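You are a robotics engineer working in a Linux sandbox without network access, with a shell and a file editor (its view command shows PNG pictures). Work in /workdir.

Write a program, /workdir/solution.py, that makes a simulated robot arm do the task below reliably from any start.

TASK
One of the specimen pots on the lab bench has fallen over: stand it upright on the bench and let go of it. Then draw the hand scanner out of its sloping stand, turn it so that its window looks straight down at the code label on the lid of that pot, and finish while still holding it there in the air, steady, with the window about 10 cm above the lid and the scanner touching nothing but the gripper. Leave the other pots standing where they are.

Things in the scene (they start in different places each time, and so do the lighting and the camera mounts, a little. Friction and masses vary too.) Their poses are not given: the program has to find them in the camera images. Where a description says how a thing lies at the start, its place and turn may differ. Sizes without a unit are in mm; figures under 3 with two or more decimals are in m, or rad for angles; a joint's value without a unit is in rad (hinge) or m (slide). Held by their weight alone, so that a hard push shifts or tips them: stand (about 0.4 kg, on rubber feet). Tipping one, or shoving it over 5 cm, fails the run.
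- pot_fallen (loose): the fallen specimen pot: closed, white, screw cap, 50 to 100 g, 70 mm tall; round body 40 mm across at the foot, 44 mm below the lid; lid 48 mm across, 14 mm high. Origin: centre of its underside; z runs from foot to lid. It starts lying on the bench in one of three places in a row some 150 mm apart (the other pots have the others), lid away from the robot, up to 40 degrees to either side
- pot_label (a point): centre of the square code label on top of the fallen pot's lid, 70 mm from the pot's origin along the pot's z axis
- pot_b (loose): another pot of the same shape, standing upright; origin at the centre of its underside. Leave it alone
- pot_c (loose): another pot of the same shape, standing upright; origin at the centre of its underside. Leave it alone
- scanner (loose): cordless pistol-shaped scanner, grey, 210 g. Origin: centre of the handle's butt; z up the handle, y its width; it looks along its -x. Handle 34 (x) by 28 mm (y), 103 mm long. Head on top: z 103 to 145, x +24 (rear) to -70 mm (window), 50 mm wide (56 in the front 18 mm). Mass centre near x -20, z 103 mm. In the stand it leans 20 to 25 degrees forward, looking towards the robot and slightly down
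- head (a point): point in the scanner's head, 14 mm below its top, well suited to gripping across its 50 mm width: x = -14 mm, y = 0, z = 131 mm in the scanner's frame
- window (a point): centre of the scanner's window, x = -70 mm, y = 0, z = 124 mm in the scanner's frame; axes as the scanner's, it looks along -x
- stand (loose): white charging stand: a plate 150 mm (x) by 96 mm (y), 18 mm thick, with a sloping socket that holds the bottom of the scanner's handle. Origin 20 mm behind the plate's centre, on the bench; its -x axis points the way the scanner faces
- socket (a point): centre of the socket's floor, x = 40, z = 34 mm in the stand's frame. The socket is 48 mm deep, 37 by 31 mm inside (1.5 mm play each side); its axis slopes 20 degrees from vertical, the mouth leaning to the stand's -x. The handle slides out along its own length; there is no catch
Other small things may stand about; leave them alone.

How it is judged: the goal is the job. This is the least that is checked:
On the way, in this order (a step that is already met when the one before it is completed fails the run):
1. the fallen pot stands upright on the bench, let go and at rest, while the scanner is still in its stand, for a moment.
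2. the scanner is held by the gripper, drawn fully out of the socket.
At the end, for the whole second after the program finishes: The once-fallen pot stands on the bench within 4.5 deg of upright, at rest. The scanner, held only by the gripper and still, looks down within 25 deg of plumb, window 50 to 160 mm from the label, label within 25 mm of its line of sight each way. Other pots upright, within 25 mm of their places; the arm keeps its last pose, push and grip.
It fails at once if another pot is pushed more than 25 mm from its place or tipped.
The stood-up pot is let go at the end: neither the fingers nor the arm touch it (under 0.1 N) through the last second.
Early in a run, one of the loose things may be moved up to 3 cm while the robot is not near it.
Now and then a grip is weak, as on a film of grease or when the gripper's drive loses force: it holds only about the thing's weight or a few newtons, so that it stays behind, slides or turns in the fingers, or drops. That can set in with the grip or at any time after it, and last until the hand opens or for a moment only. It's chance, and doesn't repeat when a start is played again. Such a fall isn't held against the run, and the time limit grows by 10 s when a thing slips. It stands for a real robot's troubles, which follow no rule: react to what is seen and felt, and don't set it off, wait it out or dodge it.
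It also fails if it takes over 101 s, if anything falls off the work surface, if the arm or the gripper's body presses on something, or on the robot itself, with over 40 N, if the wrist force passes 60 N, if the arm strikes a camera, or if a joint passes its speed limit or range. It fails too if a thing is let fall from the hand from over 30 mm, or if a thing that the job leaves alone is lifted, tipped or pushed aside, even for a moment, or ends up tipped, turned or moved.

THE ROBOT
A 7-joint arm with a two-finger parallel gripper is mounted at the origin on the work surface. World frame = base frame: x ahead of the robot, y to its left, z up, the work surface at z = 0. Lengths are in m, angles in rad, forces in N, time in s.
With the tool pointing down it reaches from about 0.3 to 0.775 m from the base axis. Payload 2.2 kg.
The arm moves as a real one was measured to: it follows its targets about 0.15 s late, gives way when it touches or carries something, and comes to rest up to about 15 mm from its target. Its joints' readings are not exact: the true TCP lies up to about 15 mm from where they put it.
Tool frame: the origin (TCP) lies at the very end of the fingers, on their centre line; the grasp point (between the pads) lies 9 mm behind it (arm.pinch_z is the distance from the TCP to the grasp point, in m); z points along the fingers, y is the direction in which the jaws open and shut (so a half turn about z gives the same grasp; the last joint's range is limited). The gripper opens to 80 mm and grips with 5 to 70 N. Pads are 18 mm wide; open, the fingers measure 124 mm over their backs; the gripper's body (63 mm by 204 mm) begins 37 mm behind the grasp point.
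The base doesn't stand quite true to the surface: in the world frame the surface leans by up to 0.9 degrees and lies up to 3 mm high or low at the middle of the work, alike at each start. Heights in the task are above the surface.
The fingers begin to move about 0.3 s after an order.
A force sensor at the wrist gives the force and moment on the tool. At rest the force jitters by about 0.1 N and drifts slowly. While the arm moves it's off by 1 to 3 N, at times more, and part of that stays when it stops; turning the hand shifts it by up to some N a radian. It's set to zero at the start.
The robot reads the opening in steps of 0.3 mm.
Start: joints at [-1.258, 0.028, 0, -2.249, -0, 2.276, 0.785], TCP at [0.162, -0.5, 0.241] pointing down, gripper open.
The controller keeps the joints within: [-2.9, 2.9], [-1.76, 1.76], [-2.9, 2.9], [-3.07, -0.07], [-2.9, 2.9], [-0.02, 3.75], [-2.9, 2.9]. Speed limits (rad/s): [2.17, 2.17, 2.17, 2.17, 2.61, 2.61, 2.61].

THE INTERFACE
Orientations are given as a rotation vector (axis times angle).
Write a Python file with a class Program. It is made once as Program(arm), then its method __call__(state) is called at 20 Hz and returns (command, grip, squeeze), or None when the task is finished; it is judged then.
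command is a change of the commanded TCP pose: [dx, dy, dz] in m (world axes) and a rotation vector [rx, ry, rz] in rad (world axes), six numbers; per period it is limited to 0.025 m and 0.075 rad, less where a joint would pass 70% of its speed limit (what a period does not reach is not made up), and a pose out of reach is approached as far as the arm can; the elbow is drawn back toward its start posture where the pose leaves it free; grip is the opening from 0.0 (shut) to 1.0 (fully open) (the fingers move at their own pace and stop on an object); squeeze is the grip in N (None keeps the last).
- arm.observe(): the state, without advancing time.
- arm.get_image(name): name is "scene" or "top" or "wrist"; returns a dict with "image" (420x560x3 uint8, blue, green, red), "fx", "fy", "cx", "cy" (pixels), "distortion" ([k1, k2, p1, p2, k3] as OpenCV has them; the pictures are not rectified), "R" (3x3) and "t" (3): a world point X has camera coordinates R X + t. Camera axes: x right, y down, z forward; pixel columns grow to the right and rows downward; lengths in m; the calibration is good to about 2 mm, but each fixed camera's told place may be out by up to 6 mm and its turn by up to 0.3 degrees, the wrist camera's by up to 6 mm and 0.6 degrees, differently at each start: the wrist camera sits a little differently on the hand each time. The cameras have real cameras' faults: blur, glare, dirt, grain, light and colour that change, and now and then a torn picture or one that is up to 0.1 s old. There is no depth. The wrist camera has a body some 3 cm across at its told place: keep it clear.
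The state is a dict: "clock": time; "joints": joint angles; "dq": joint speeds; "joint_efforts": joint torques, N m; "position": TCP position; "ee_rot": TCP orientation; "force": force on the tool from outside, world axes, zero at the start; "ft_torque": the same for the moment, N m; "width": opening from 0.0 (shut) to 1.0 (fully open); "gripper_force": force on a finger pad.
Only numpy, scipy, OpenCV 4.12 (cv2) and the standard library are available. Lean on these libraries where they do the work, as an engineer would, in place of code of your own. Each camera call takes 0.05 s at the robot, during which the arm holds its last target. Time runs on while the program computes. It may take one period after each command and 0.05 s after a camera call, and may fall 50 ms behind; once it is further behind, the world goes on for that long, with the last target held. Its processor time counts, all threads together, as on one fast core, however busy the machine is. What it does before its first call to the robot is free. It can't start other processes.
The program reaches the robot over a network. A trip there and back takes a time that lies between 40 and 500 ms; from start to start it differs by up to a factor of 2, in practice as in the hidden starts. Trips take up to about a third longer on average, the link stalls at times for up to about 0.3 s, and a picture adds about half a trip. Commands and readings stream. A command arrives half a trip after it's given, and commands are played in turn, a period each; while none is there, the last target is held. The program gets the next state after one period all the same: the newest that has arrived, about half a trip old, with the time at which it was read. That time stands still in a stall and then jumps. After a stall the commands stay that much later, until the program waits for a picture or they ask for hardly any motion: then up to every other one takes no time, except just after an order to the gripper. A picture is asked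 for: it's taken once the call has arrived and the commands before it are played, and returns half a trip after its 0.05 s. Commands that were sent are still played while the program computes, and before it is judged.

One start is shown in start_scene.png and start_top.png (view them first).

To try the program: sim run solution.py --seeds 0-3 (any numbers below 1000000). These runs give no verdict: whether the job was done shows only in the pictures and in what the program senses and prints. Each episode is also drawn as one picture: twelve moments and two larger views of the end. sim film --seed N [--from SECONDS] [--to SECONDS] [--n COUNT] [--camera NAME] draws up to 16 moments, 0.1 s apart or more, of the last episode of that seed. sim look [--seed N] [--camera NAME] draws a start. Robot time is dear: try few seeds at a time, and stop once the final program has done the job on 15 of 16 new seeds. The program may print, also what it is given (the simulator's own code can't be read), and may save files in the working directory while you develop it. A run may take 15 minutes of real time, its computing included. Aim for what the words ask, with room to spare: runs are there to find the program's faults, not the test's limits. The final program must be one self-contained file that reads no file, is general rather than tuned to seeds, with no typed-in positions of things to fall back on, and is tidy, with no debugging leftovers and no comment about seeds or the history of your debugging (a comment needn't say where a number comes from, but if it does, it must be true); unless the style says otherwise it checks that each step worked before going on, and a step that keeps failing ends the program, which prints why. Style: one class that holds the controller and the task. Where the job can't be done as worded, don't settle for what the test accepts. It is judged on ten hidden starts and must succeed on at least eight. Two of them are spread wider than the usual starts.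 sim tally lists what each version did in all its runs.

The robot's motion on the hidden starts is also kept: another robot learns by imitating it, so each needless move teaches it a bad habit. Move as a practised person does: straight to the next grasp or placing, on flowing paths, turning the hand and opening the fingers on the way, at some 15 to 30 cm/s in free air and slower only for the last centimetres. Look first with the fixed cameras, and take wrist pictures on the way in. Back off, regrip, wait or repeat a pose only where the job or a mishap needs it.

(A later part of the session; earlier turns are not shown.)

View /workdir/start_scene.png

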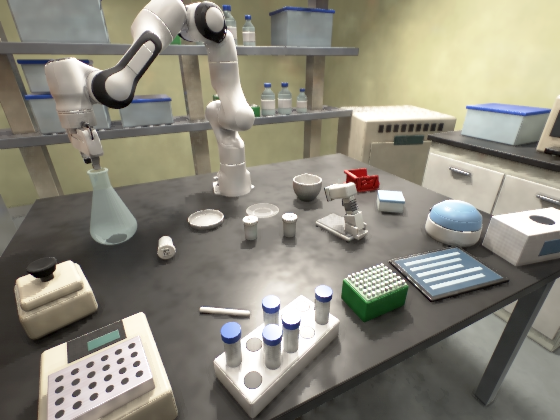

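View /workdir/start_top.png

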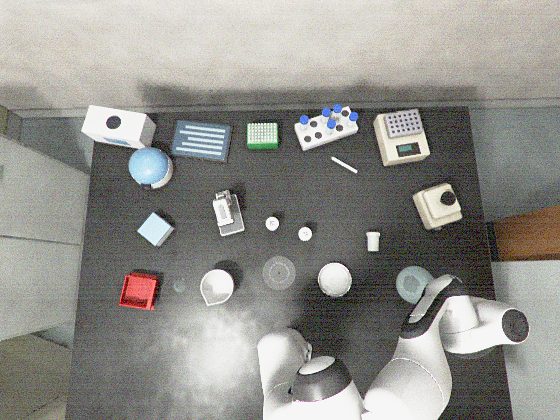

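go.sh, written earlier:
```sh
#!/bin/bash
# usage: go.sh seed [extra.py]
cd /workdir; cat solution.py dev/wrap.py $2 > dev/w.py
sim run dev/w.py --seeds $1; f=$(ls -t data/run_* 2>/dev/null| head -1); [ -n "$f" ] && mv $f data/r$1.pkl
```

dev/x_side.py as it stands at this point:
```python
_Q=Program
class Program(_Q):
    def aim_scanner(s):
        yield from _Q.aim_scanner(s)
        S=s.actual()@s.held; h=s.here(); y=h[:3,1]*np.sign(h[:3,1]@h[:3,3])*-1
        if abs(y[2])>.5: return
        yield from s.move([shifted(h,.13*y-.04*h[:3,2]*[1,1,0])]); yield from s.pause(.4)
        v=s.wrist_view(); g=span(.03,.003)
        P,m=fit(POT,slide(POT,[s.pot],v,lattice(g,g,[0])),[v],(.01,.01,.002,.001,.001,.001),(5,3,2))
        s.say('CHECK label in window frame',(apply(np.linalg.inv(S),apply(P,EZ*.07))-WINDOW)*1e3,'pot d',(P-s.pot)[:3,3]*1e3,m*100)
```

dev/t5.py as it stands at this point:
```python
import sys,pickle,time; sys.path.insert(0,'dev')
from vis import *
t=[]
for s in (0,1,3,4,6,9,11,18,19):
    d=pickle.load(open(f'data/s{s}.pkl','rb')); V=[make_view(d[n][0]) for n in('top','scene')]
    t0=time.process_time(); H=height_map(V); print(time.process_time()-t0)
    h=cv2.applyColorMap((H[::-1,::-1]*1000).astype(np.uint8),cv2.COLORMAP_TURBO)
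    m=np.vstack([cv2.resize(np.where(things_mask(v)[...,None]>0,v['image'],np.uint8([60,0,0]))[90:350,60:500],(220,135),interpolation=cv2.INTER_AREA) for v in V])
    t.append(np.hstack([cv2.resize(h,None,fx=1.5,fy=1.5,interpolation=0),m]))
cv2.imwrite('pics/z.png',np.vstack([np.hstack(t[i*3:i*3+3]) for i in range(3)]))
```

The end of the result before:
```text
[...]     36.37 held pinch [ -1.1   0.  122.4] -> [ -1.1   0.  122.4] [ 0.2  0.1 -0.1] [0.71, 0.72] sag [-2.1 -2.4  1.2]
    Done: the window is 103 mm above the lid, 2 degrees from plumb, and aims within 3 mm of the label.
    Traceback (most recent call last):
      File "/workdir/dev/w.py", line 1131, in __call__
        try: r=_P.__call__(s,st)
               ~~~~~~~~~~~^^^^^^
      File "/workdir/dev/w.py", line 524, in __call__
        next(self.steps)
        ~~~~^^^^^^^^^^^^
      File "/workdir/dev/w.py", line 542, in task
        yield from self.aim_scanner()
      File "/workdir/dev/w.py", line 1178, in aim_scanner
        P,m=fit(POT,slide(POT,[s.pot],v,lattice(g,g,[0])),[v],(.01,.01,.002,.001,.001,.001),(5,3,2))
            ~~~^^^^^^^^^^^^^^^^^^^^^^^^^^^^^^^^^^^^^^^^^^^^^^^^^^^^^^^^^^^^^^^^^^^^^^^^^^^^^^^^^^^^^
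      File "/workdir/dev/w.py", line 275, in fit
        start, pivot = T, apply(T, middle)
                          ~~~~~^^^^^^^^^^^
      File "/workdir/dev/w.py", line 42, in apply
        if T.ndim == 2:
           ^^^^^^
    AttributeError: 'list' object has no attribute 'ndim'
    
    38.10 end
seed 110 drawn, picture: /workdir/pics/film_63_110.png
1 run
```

```bash
cd /workdir && sed -i 's/lattice(g,g,\[0\])),\[v\]/lattice(g,g,[0]))[0],[v]/' dev/x_side.py && dev/go.sh 3 dev/x_side.py
```

View /workdir/pics/film_63_110.png

```text
seed 3: ran (43.08 s, 0.93 s of it while the program computed)
  peaks (forces smoothed over 0.04 s; joint_speed as a share of its limit): {'wrist_N': 13.23, 'joint_speed': 0.62}
  printed:
    1.12 survey pot [ 522.1 -428.3] up False docked True stand [571.8 314.6] trip 0.40 [[0.75, 0.46], [0.88, 0.65, 0.65, 0.61], [0.88, 0.85, 0.59, 0.53]] scanner [611.6 310.1  34. ] [ -1.3 -24.   -6.3]
    1.41 grasp w70 o80 dis 7.3 cost 8.0 room 5
    4.61 pot offset [-0.8 -6.7  2.1] m 0.88 moved [21.9 -7.6 -0.4]
    4.61 grasp w70 o80 dis 7.3 cost 6.9 room 7
    7.72 closed w 69.3 g 25 err [-0.3  0.3  0.6] F [-0.2 -0.2 -0.4]
    7.72 spot [ 536.9 -329.9] cost 0.7 room 51
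    7.97 WEAK 10.9
    11.57 lowered; touch z -3.8 tilt 87.6
    11.57 grasp w43 o74 dis 0.0 cost 0.2 room 46
    14.74 pot offset [  9.7 -10.7   6.7] m 0.88 moved [-0.2 -0.9 -0.5]
    14.74 grasp w43 o74 dis 0.0 cost 0.4 room 31
    18.09 closed w 42.3 g 25 err [ 1.  -2.1 -0.4] F [ 0.1  0.  -0.1]
    18.09 spot [ 421.  -282.4] cost 2.4 room 46
    18.09 firm 24.9
    21.67 held pinch [-2.  -0.  41.9] -> [-1.4  0.4 39.9] [0.6 0.1 0.5] [0.83, 0.83] sag [-1.9  1.3  4. ]
    24.15 lowered; touch z -7.7 tilt 1.4
    24.15 grasp w50 o80 dis 0.0 cost 0.2 room 63
    28.41 scanner d [-6.8  4.2 -0.6] seat [-0.6  0.6 -0.2] [0.2 0.1 0. ] m 0.76
    31.73 closed w 49.3 g 60 err [-1.3  0.2 -0.6] F [-0.7 -0.3  2.8]
    31.73 aim cost 5.3 room 22
    36.41 held pinch [ -1.3  -0.  125.1] -> [ -2.6   0.  121.1] [ 0.5  0.5 -0.3] [0.62, 0.71] sag [-1.  -0.2  5.6]
    36.41 label True [ 0.2 -8.3 -1. ] m 0.90
    36.41 aim cost 0.6 room 98
    38.56 held pinch [ -2.6   0.  121.1] -> [ -2.8   0.1 121. ] [ 0.1  0.2 -0.1] [0.76, 0.76] sag [-3.8 -1.7  3.7]
    Done: the window is 102 mm above the lid, 2 degrees from plumb, and aims within 4 mm of the label.
    40.44 CHECK label in window frame [-103.4    5.2    2. ] pot d [ 0.3 -1.8 -1.7] [69.1]
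    40.44 end
seed 3 drawn, picture: /workdir/pics/film_64_3.png
1 run
```

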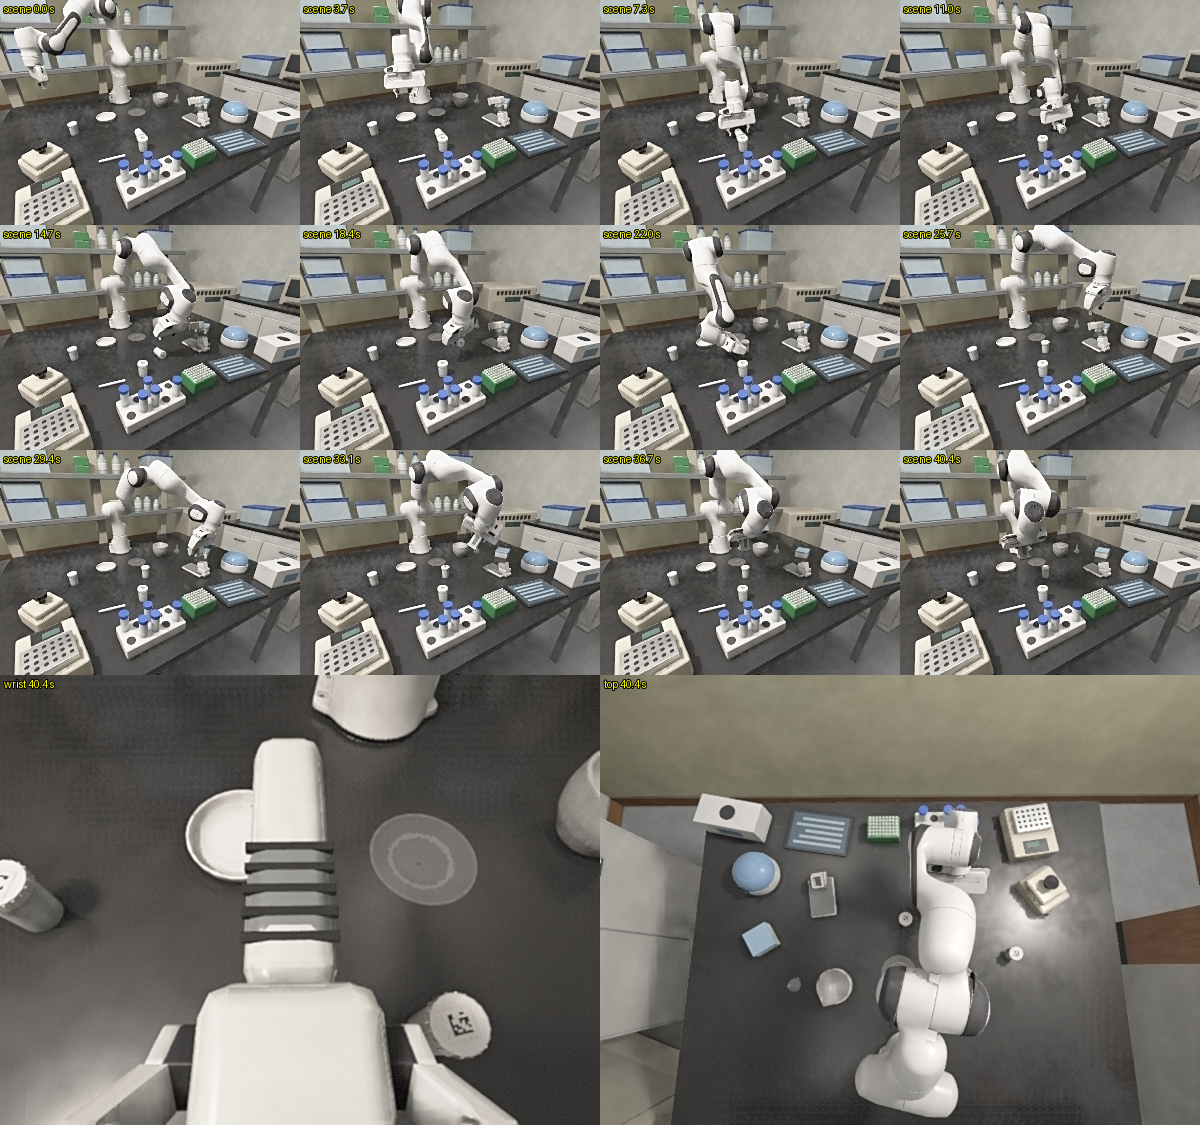

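```bash
cd /workdir && awk 'length>120' solution.py; sim run solution.py --seeds 120-123 | grep -v "printed:"
```

```bash
cd /workdir && cat > dev/ends.py <<'E'
import sys,glob,cv2,numpy as np
rows=[]
for s in sys.argv[1:]:
    im=cv2.imread(sorted(glob.glob(f'pics/film_*_{s}.png'),key=lambda f:int(f.split('_')[1]))[-1])
    c=lambda i:cv2.resize(im[225*(i//4):225*(i//4)+225,300*(i%4):300*(i%4)+300],(440,330),interpolation=cv2.INTER_CUBIC)
    r=np.hstack([c(0),c(7),c(11),cv2.resize(im[675:,600:],(440,330))]); cv2.putText(r,s,(5,50),0,1,(0,0,255),2); rows.append(r)
cv2.imwrite('pics/z.png',np.vstack(rows))
E
python dev/ends.py 120 121 122 123
```

View /workdir/pics/z.png

```text
seed 120: ran (31.59 s, 0.93 s of it while the program computed)
  peaks (forces smoothed over 0.04 s; joint_speed as a share of its limit): {'wrist_N': 10.7, 'joint_speed': 0.62}
    Done: the window is 101 mm above the lid, 2 degrees from plumb, and aims within 5 mm of the label.
seed 121: ran (28.0 s, 0.57 s of it while the program computed)
  peaks (forces smoothed over 0.04 s; joint_speed as a share of its limit): {'wrist_N': 9.48, 'joint_speed': 0.66}
    Done: the window is 103 mm above the lid, 2 degrees from plumb, and aims within 3 mm of the label.
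seed 122: ran (28.56 s, 1.03 s of it while the program computed)
  peaks (forces smoothed over 0.04 s; joint_speed as a share of its limit): {'wrist_N': 9.07, 'joint_speed': 0.61}
    Done: the window is 101 mm above the lid, 1 degrees from plumb, and aims within 8 mm of the label.
seed 123: ran (27.69 s, 0.78 s of it while the program computed)
  peaks (forces smoothed over 0.04 s; joint_speed as a share of its limit): {'wrist_N': 9.22, 'joint_speed': 0.63}
    Done: the window is 102 mm above the lid, 2 degrees from plumb, and aims within 3 mm of the label.
seed 120 drawn, picture: /workdir/pics/film_68_120.png
seed 121 drawn, picture: /workdir/pics/film_68_121.png
seed 122 drawn, picture: /workdir/pics/film_68_122.png
seed 123 drawn, picture: /workdir/pics/film_68_123.png
4 run
```

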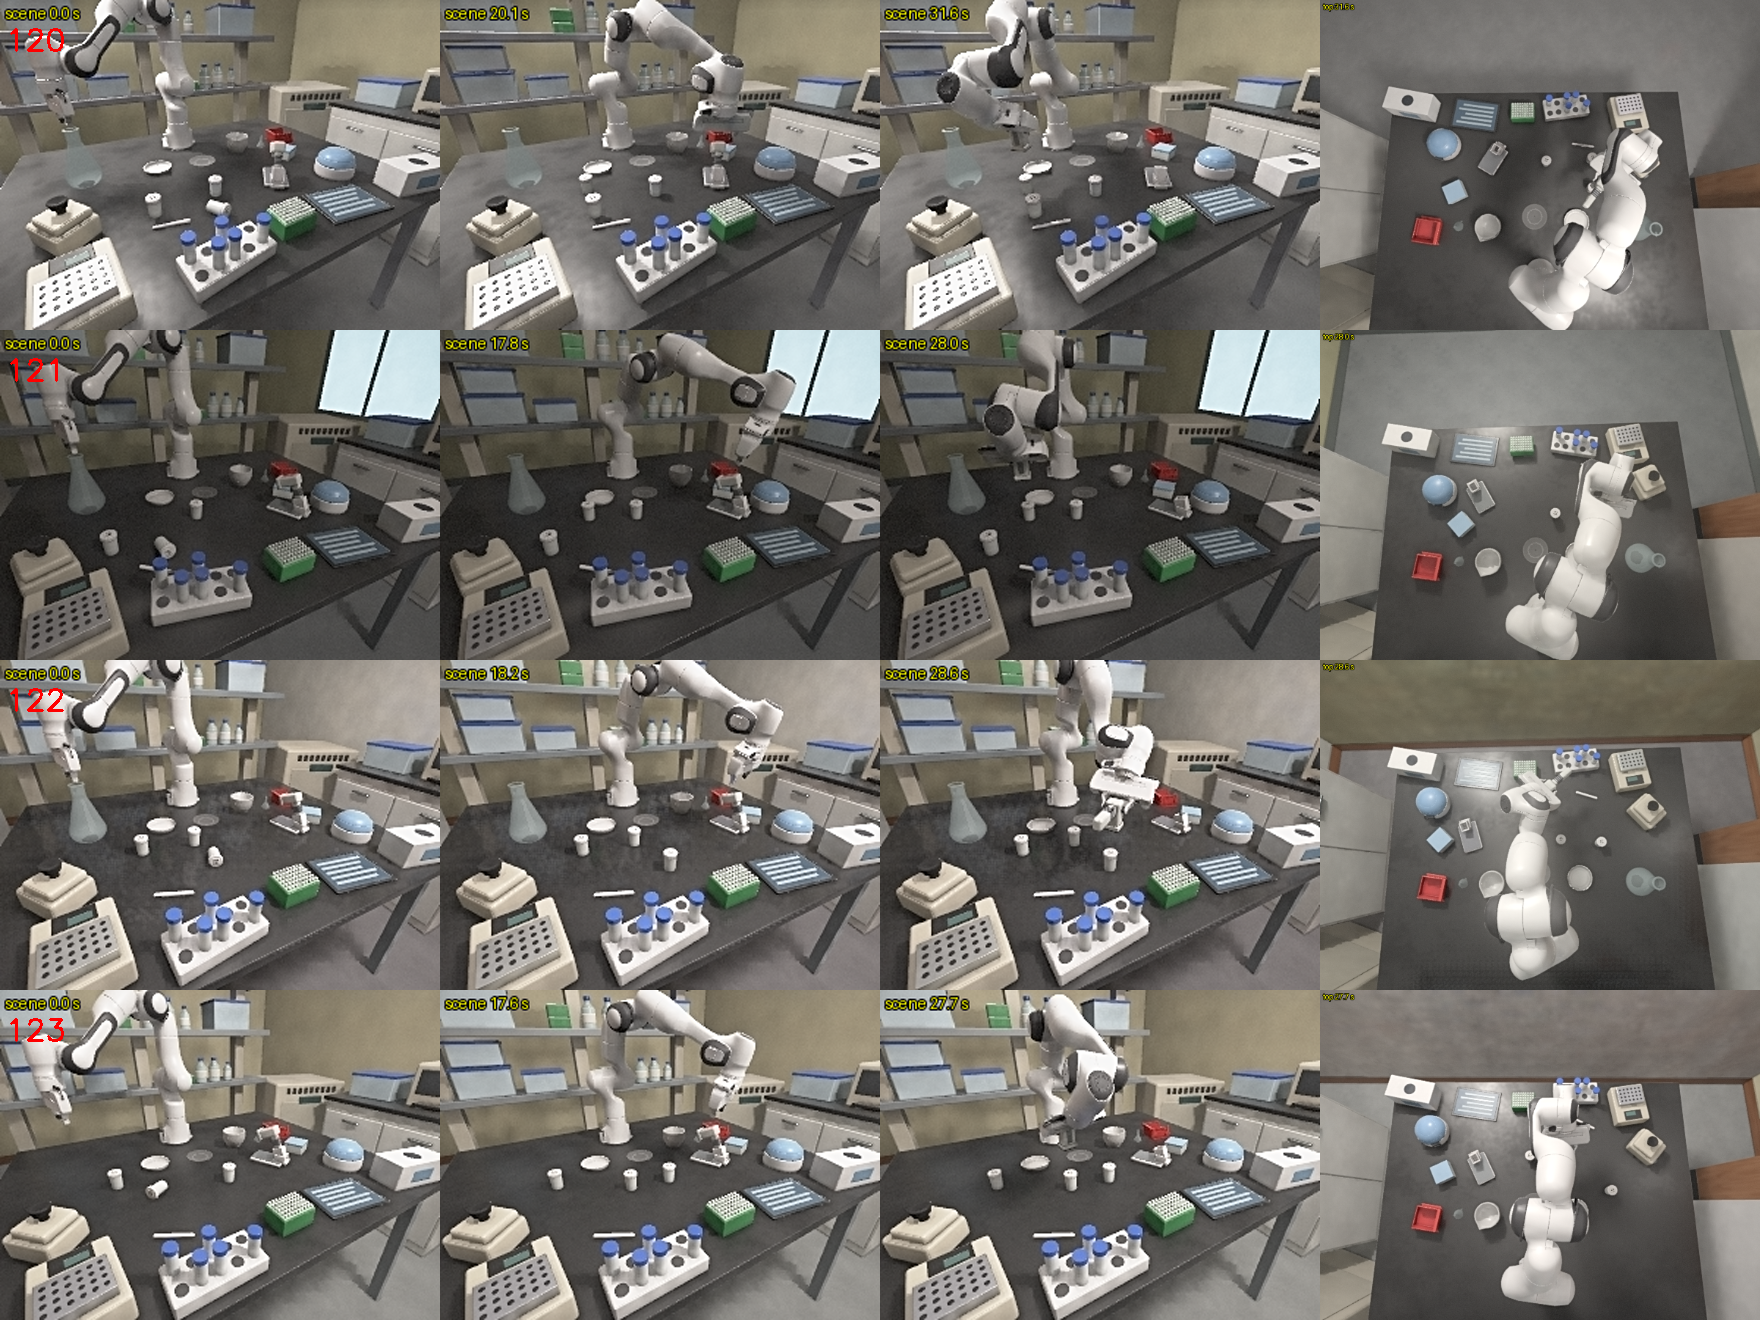

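```bash
cd /workdir && sim run solution.py --seeds 124-127 | grep -v "printed:\|drawn,"; python dev/ends.py 124 125 126 127
```

View /workdir/pics/z.png

```text
seed 124: ran (26.78 s, 0.72 s of it while the program computed)
  peaks (forces smoothed over 0.04 s; joint_speed as a share of its limit): {'wrist_N': 9.22, 'joint_speed': 0.62}
    Done: the window is 102 mm above the lid, 2 degrees from plumb, and aims within 3 mm of the label.
seed 125: ran (27.18 s, 0.95 s of it while the program computed)
  peaks (forces smoothed over 0.04 s; joint_speed as a share of its limit): {'wrist_N': 8.46, 'joint_speed': 0.64}
    Done: the window is 106 mm above the lid, 1 degrees from plumb, and aims within 5 mm of the label.
seed 126: ran (28.68 s, 0.72 s of it while the program computed)
  peaks (forces smoothed over 0.04 s; joint_speed as a share of its limit): {'wrist_N': 10.96, 'joint_speed': 0.63}
    Done: the window is 104 mm above the lid, 1 degrees from plumb, and aims within 2 mm of the label.
seed 127: ran (29.91 s, 0.77 s of it while the program computed)
  peaks (forces smoothed over 0.04 s; joint_speed as a share of its limit): {'wrist_N': 10.6, 'joint_speed': 0.62}
    Done: the window is 103 mm above the lid, 2 degrees from plumb, and aims within 5 mm of the label.
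4 run
```

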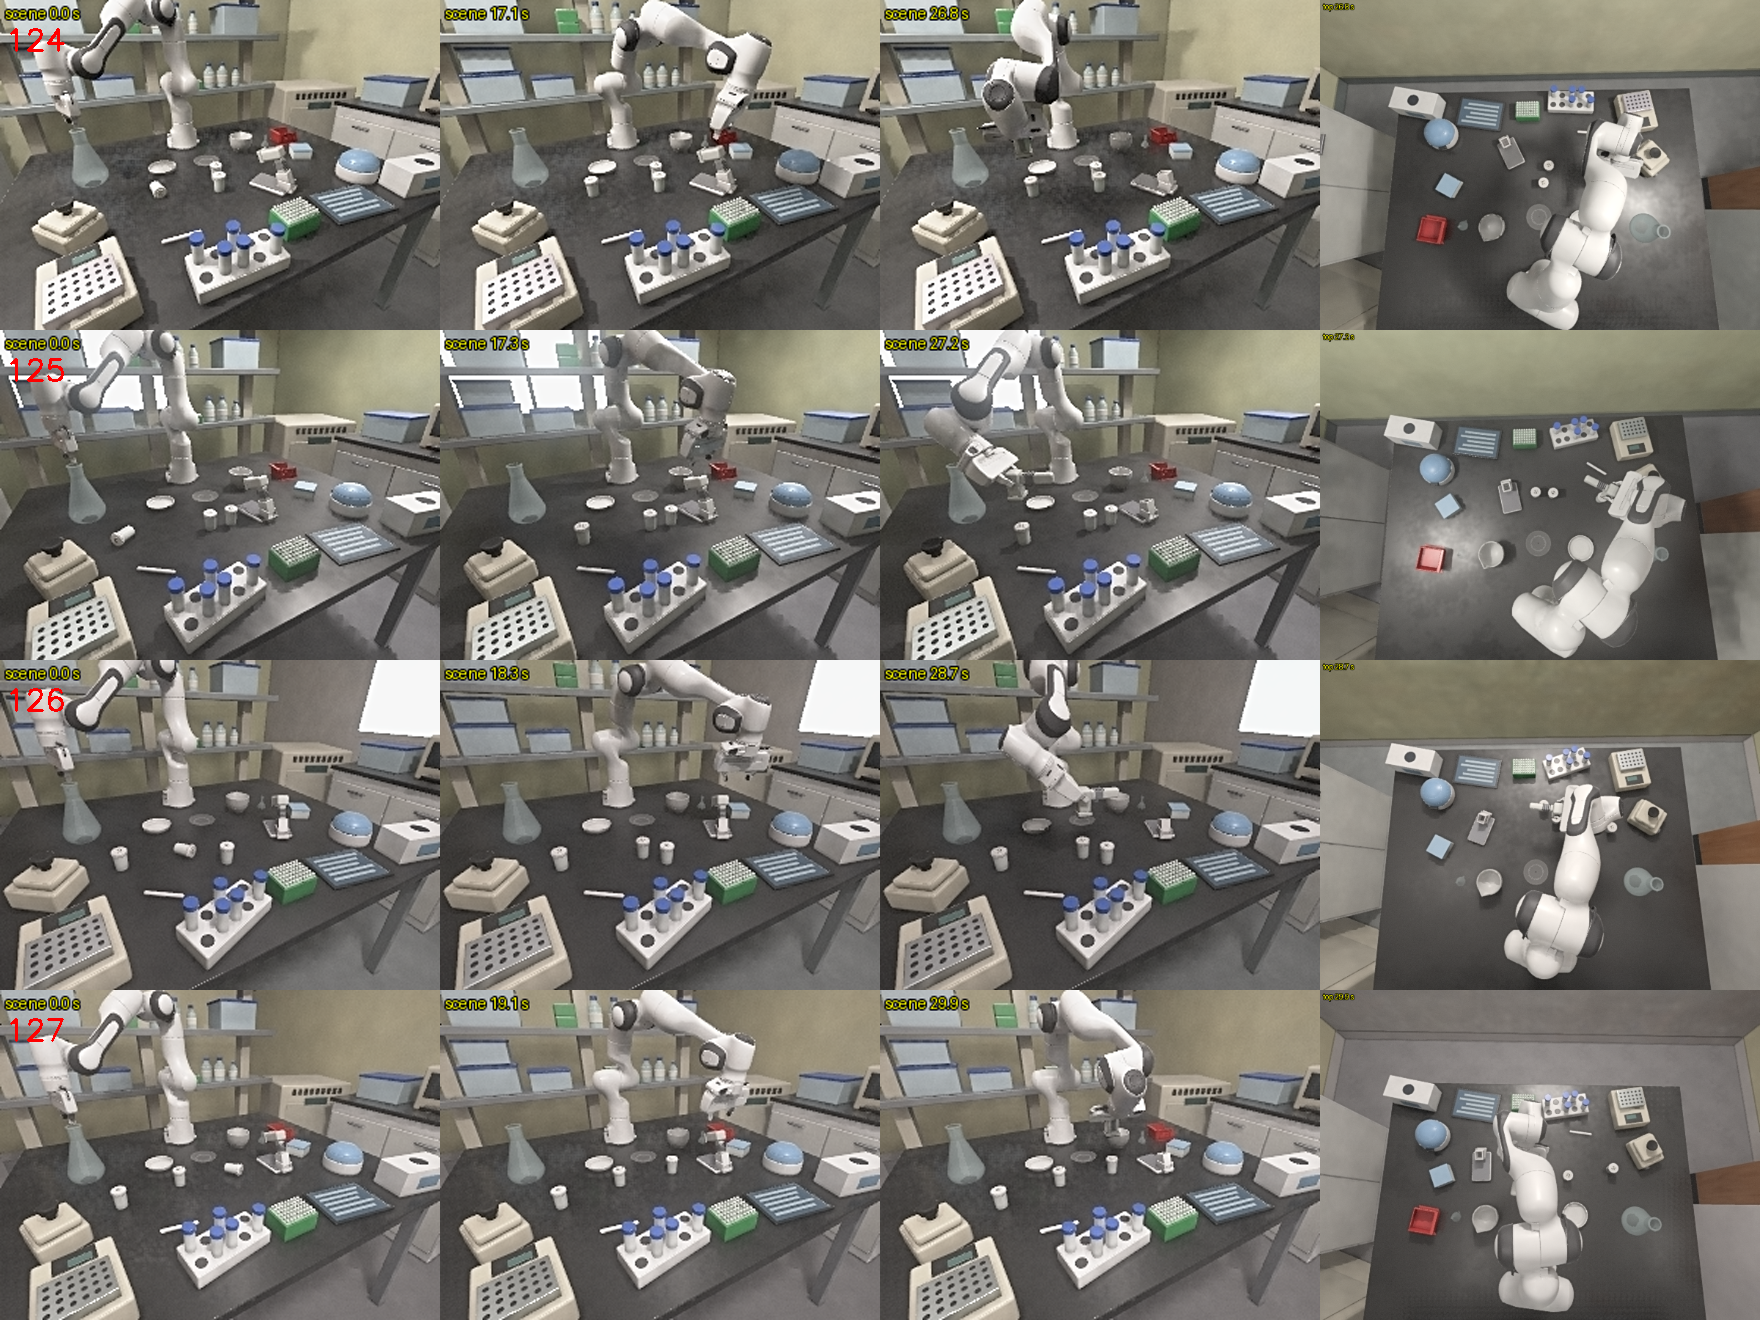

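```bash
cd /workdir && sim run solution.py --seeds 128-131 | grep -v "printed:\|drawn,"; python dev/ends.py 128 129 130 131
```

View /workdir/pics/z.png

```text
seed 128: ran (28.57 s, 0.72 s of it while the program computed)
  peaks (forces smoothed over 0.04 s; joint_speed as a share of its limit): {'wrist_N': 14.62, 'joint_speed': 0.63}
    Done: the window is 103 mm above the lid, 2 degrees from plumb, and aims within 4 mm of the label.
seed 129: ran (27.29 s, 0.69 s of it while the program computed)
  peaks (forces smoothed over 0.04 s; joint_speed as a share of its limit): {'wrist_N': 7.28, 'joint_speed': 0.62}
    Done: the window is 102 mm above the lid, 2 degrees from plumb, and aims within 3 mm of the label.
seed 130: ran (27.62 s, 0.89 s of it while the program computed)
  peaks (forces smoothed over 0.04 s; joint_speed as a share of its limit): {'wrist_N': 6.54, 'joint_speed': 0.61}
    Done: the window is 101 mm above the lid, 0 degrees from plumb, and aims within 4 mm of the label.
seed 131: ran (36.28 s, 0.86 s of it while the program computed)
  peaks (forces smoothed over 0.04 s; joint_speed as a share of its limit): {'wrist_N': 8.67, 'joint_speed': 0.61}
    Done: the window is 101 mm above the lid, 1 degrees from plumb, and aims within 2 mm of the label.
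4 run
```

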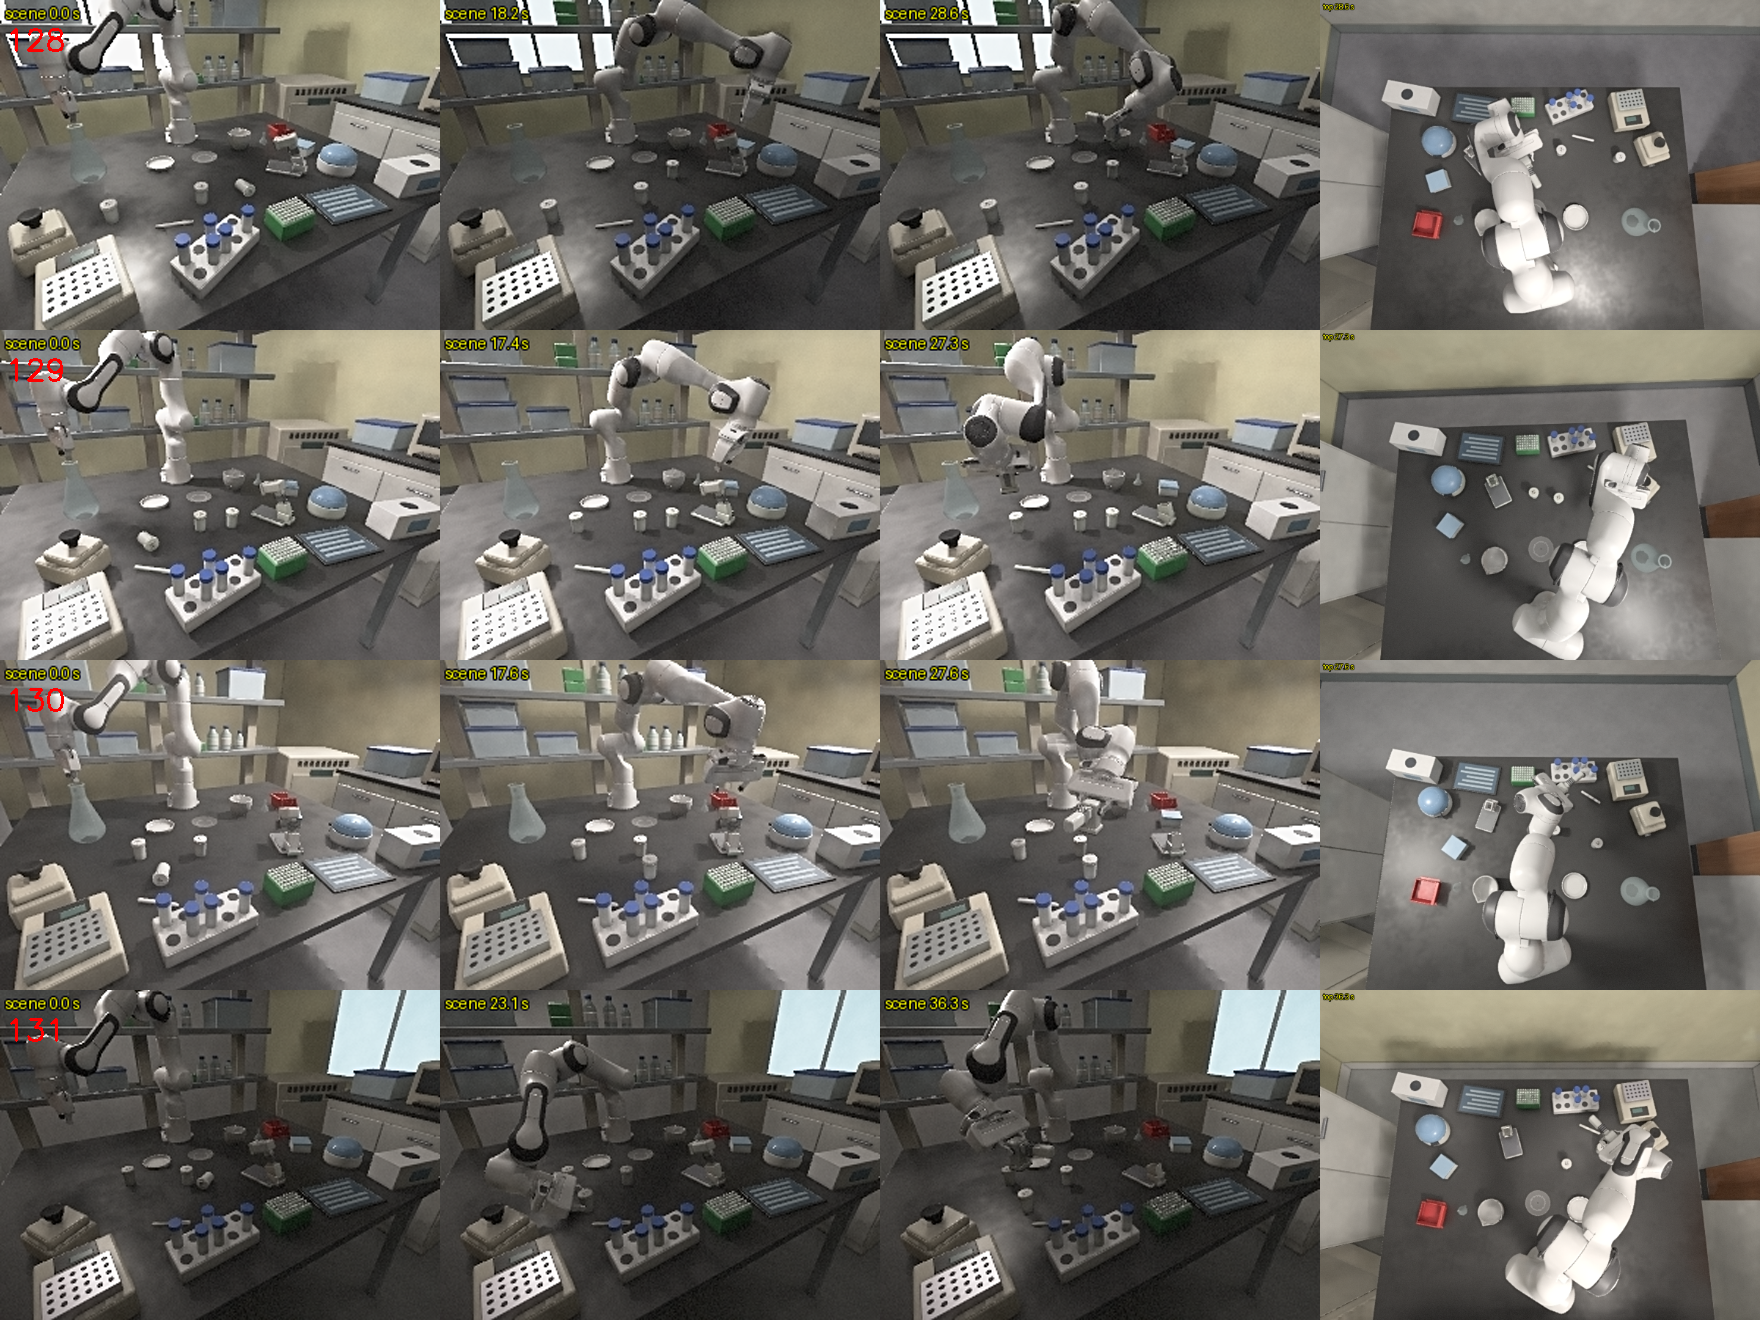

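```bash
cd /workdir && sim run solution.py --seeds 132-135 | grep -v "printed:\|drawn,"; python dev/ends.py 132 133 134 135; sim tally | tail -15
```

View /workdir/pics/z.png

```text
seed 132: ran (29.76 s, 0.6 s of it while the program computed)
  peaks (forces smoothed over 0.04 s; joint_speed as a share of its limit): {'wrist_N': 6.94, 'joint_speed': 0.61}
    Done: the window is 102 mm above the lid, 2 degrees from plumb, and aims within 7 mm of the label.
seed 133: ran (27.81 s, 0.61 s of it while the program computed)
  peaks (forces smoothed over 0.04 s; joint_speed as a share of its limit): {'wrist_N': 9.62, 'joint_speed': 0.63}
    Done: the window is 103 mm above the lid, 2 degrees from plumb, and aims within 3 mm of the label.
seed 134: ran (27.59 s, 0.79 s of it while the program computed)
  peaks (forces smoothed over 0.04 s; joint_speed as a share of its limit): {'wrist_N': 9.2, 'joint_speed': 0.62}
    Done: the window is 101 mm above the lid, 1 degrees from plumb, and aims within 4 mm of the label.
seed 135: ran (28.44 s, 0.96 s of it while the program computed)
  peaks (forces smoothed over 0.04 s; joint_speed as a share of its limit): {'wrist_N': 9.08, 'joint_speed': 0.61}
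    Done: the window is 103 mm above the lid, 2 degrees from plumb, and aims within 4 mm of the label.
4 run
versions 1-10: 42 runs
version 11, dev/w.py: 1 runs, on seeds 31; peak wrist force 6 N, highest fall 93 mm, largest shift of a thing to be left alone 0 mm
version 12, dev/w.py: 1 runs, on seeds 31; peak wrist force 6 N, highest fall 88 mm, largest shift of a thing to be left alone 56 mm
version 13, dev/w.py: 1 runs, on seeds 35; peak wrist force 7 N, highest fall 0 mm, largest shift of a thing to be left alone 0 mm
version 14, dev/w.py: 1 runs, on seeds 36; peak wrist force 9 N, highest fall 65 mm, largest shift of a thing to be left alone 56 mm
version 15, dev/w.py: 1 runs, on seeds 37; peak wrist force 11 N, highest fall 20 mm, largest shift of a thing to be left alone 0 mm
version 16, dev/w.py: 1 runs, on seeds 37; peak wrist force 10 N, highest fall 19 mm, largest shift of a thing to be left alone 0 mm
version 17, dev/w.py: 1 runs, on seeds 37; peak wrist force 11 N, highest fall 32 mm, largest shift of a thing to be left alone 0 mm
version 18, dev/w.py: 1 runs, on seeds 38; peak wrist force 10 N, highest fall 0 mm, largest shift of a thing to be left alone 0 mm
version 19, solution.py: 12 runs, on seeds 100-111; peak wrist force 14 N, highest fall 0 mm, largest shift of a thing to be left alone 0 mm
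version 20, dev/w.py: 1 runs, on seeds 110; peak wrist force 8 N, highest fall 0 mm, largest shift of a thing to be left alone 0 mm
version 21, dev/w.py: 1 runs, on seeds 3; peak wrist force 13 N, highest fall 0 mm, largest shift of a thing to be left alone 0 mm
version 22, solution.py as it stands: 16 runs, on seeds 120-135; peak wrist force 15 N, highest fall 0 mm, largest shift of a thing to be left alone 0 mm
```

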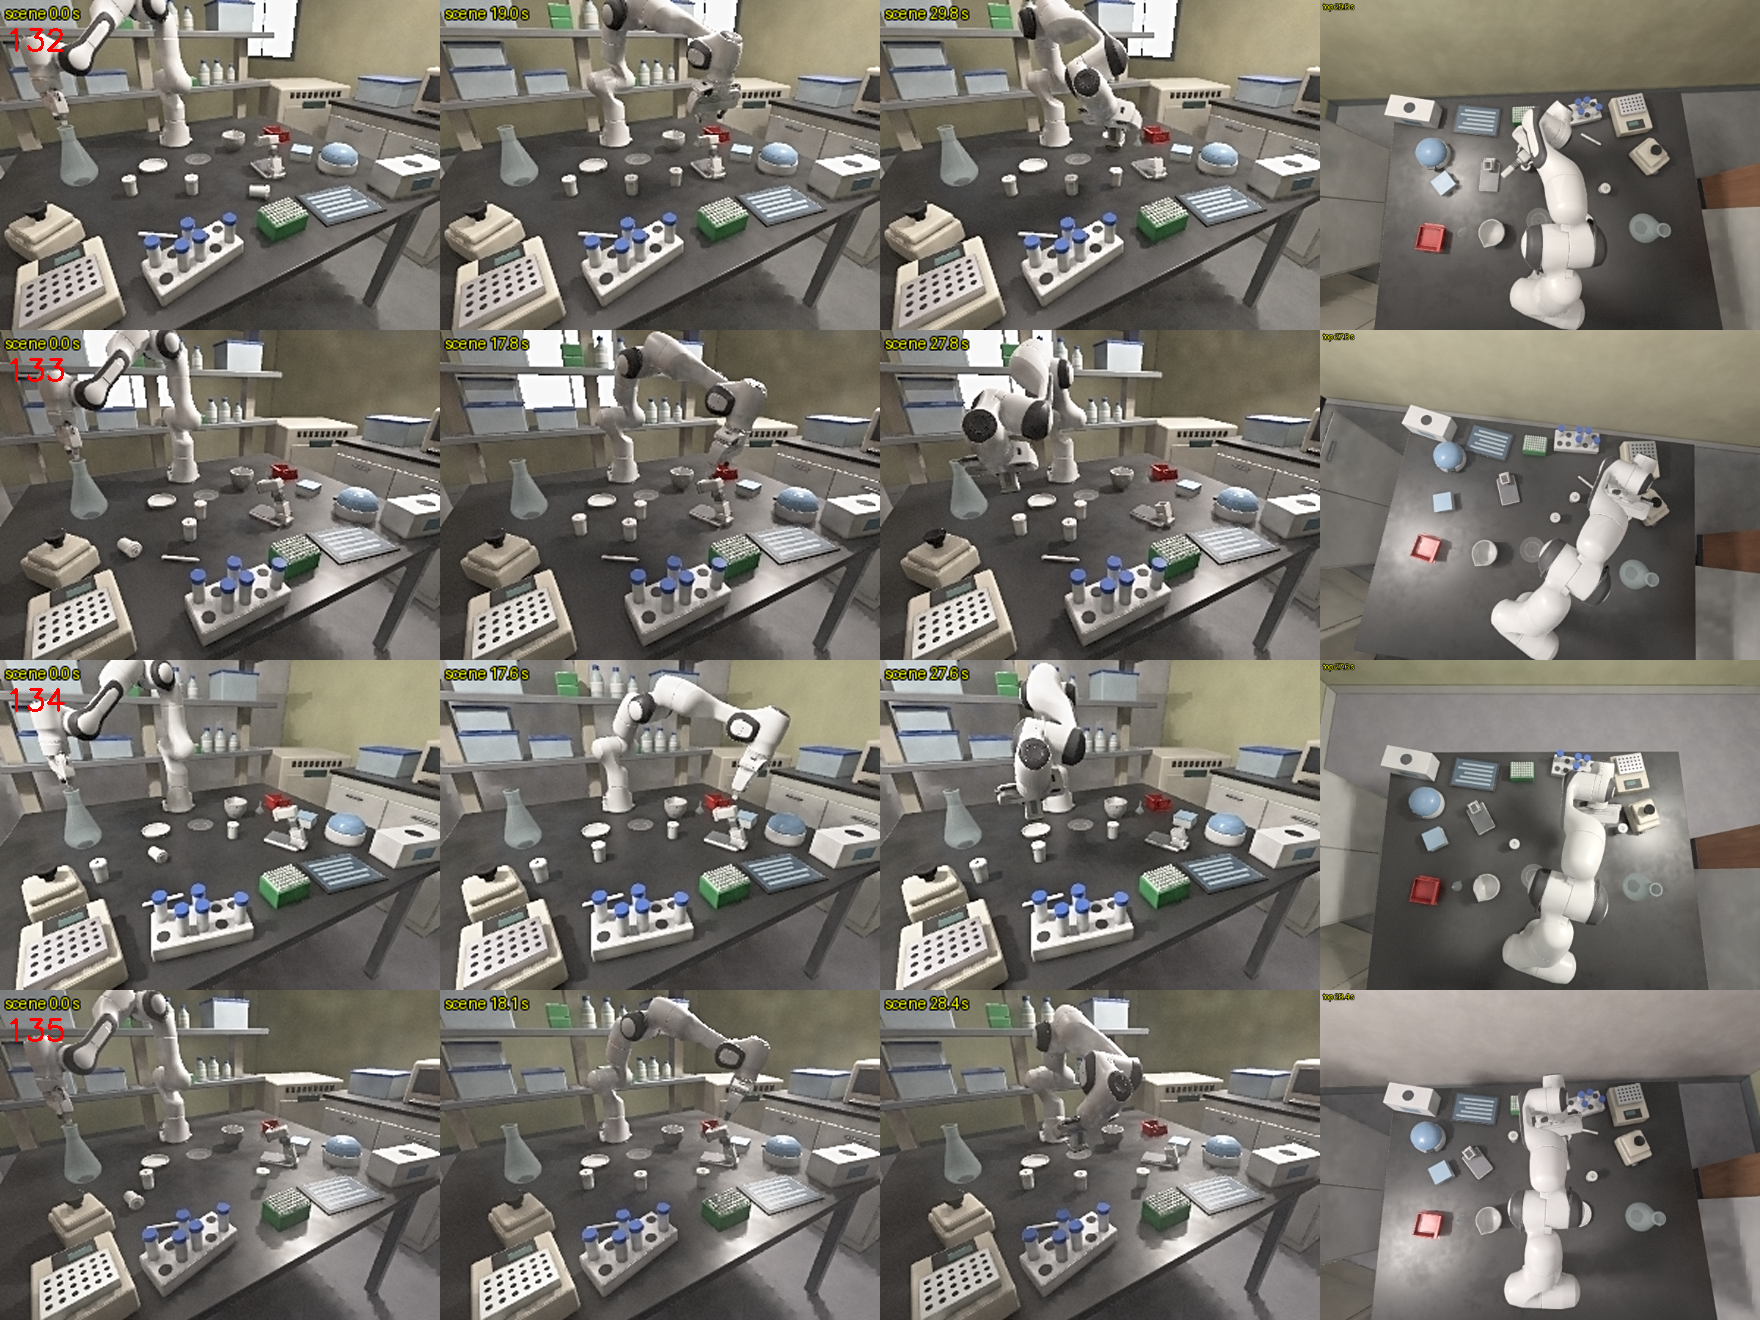

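```bash
cd /workdir && grep -n -i "seed\|debug\|pickle\|open(\|TODO" solution.py; grep -n "^import\|^from\|^class\|print(" solution.py; wc -l solution.py
```

```text
7:import itertools
9:import cv2
10:import numpy as np
11:from scipy.ndimage import gaussian_filter1d
12:from scipy.spatial import ConvexHull
13:from scipy.spatial.transform import Rotation, Slerp
492:class Program:
545:                print(f"{self.state['clock']:.1f} s: {trouble}")
548:        print("Giving up: too many steps went wrong.")
663:                print(f"Done: the window is {1000 * window[2]:.0f} mm above the lid, {tilt:.0f} degrees from plumb, "
1110 solution.py
```

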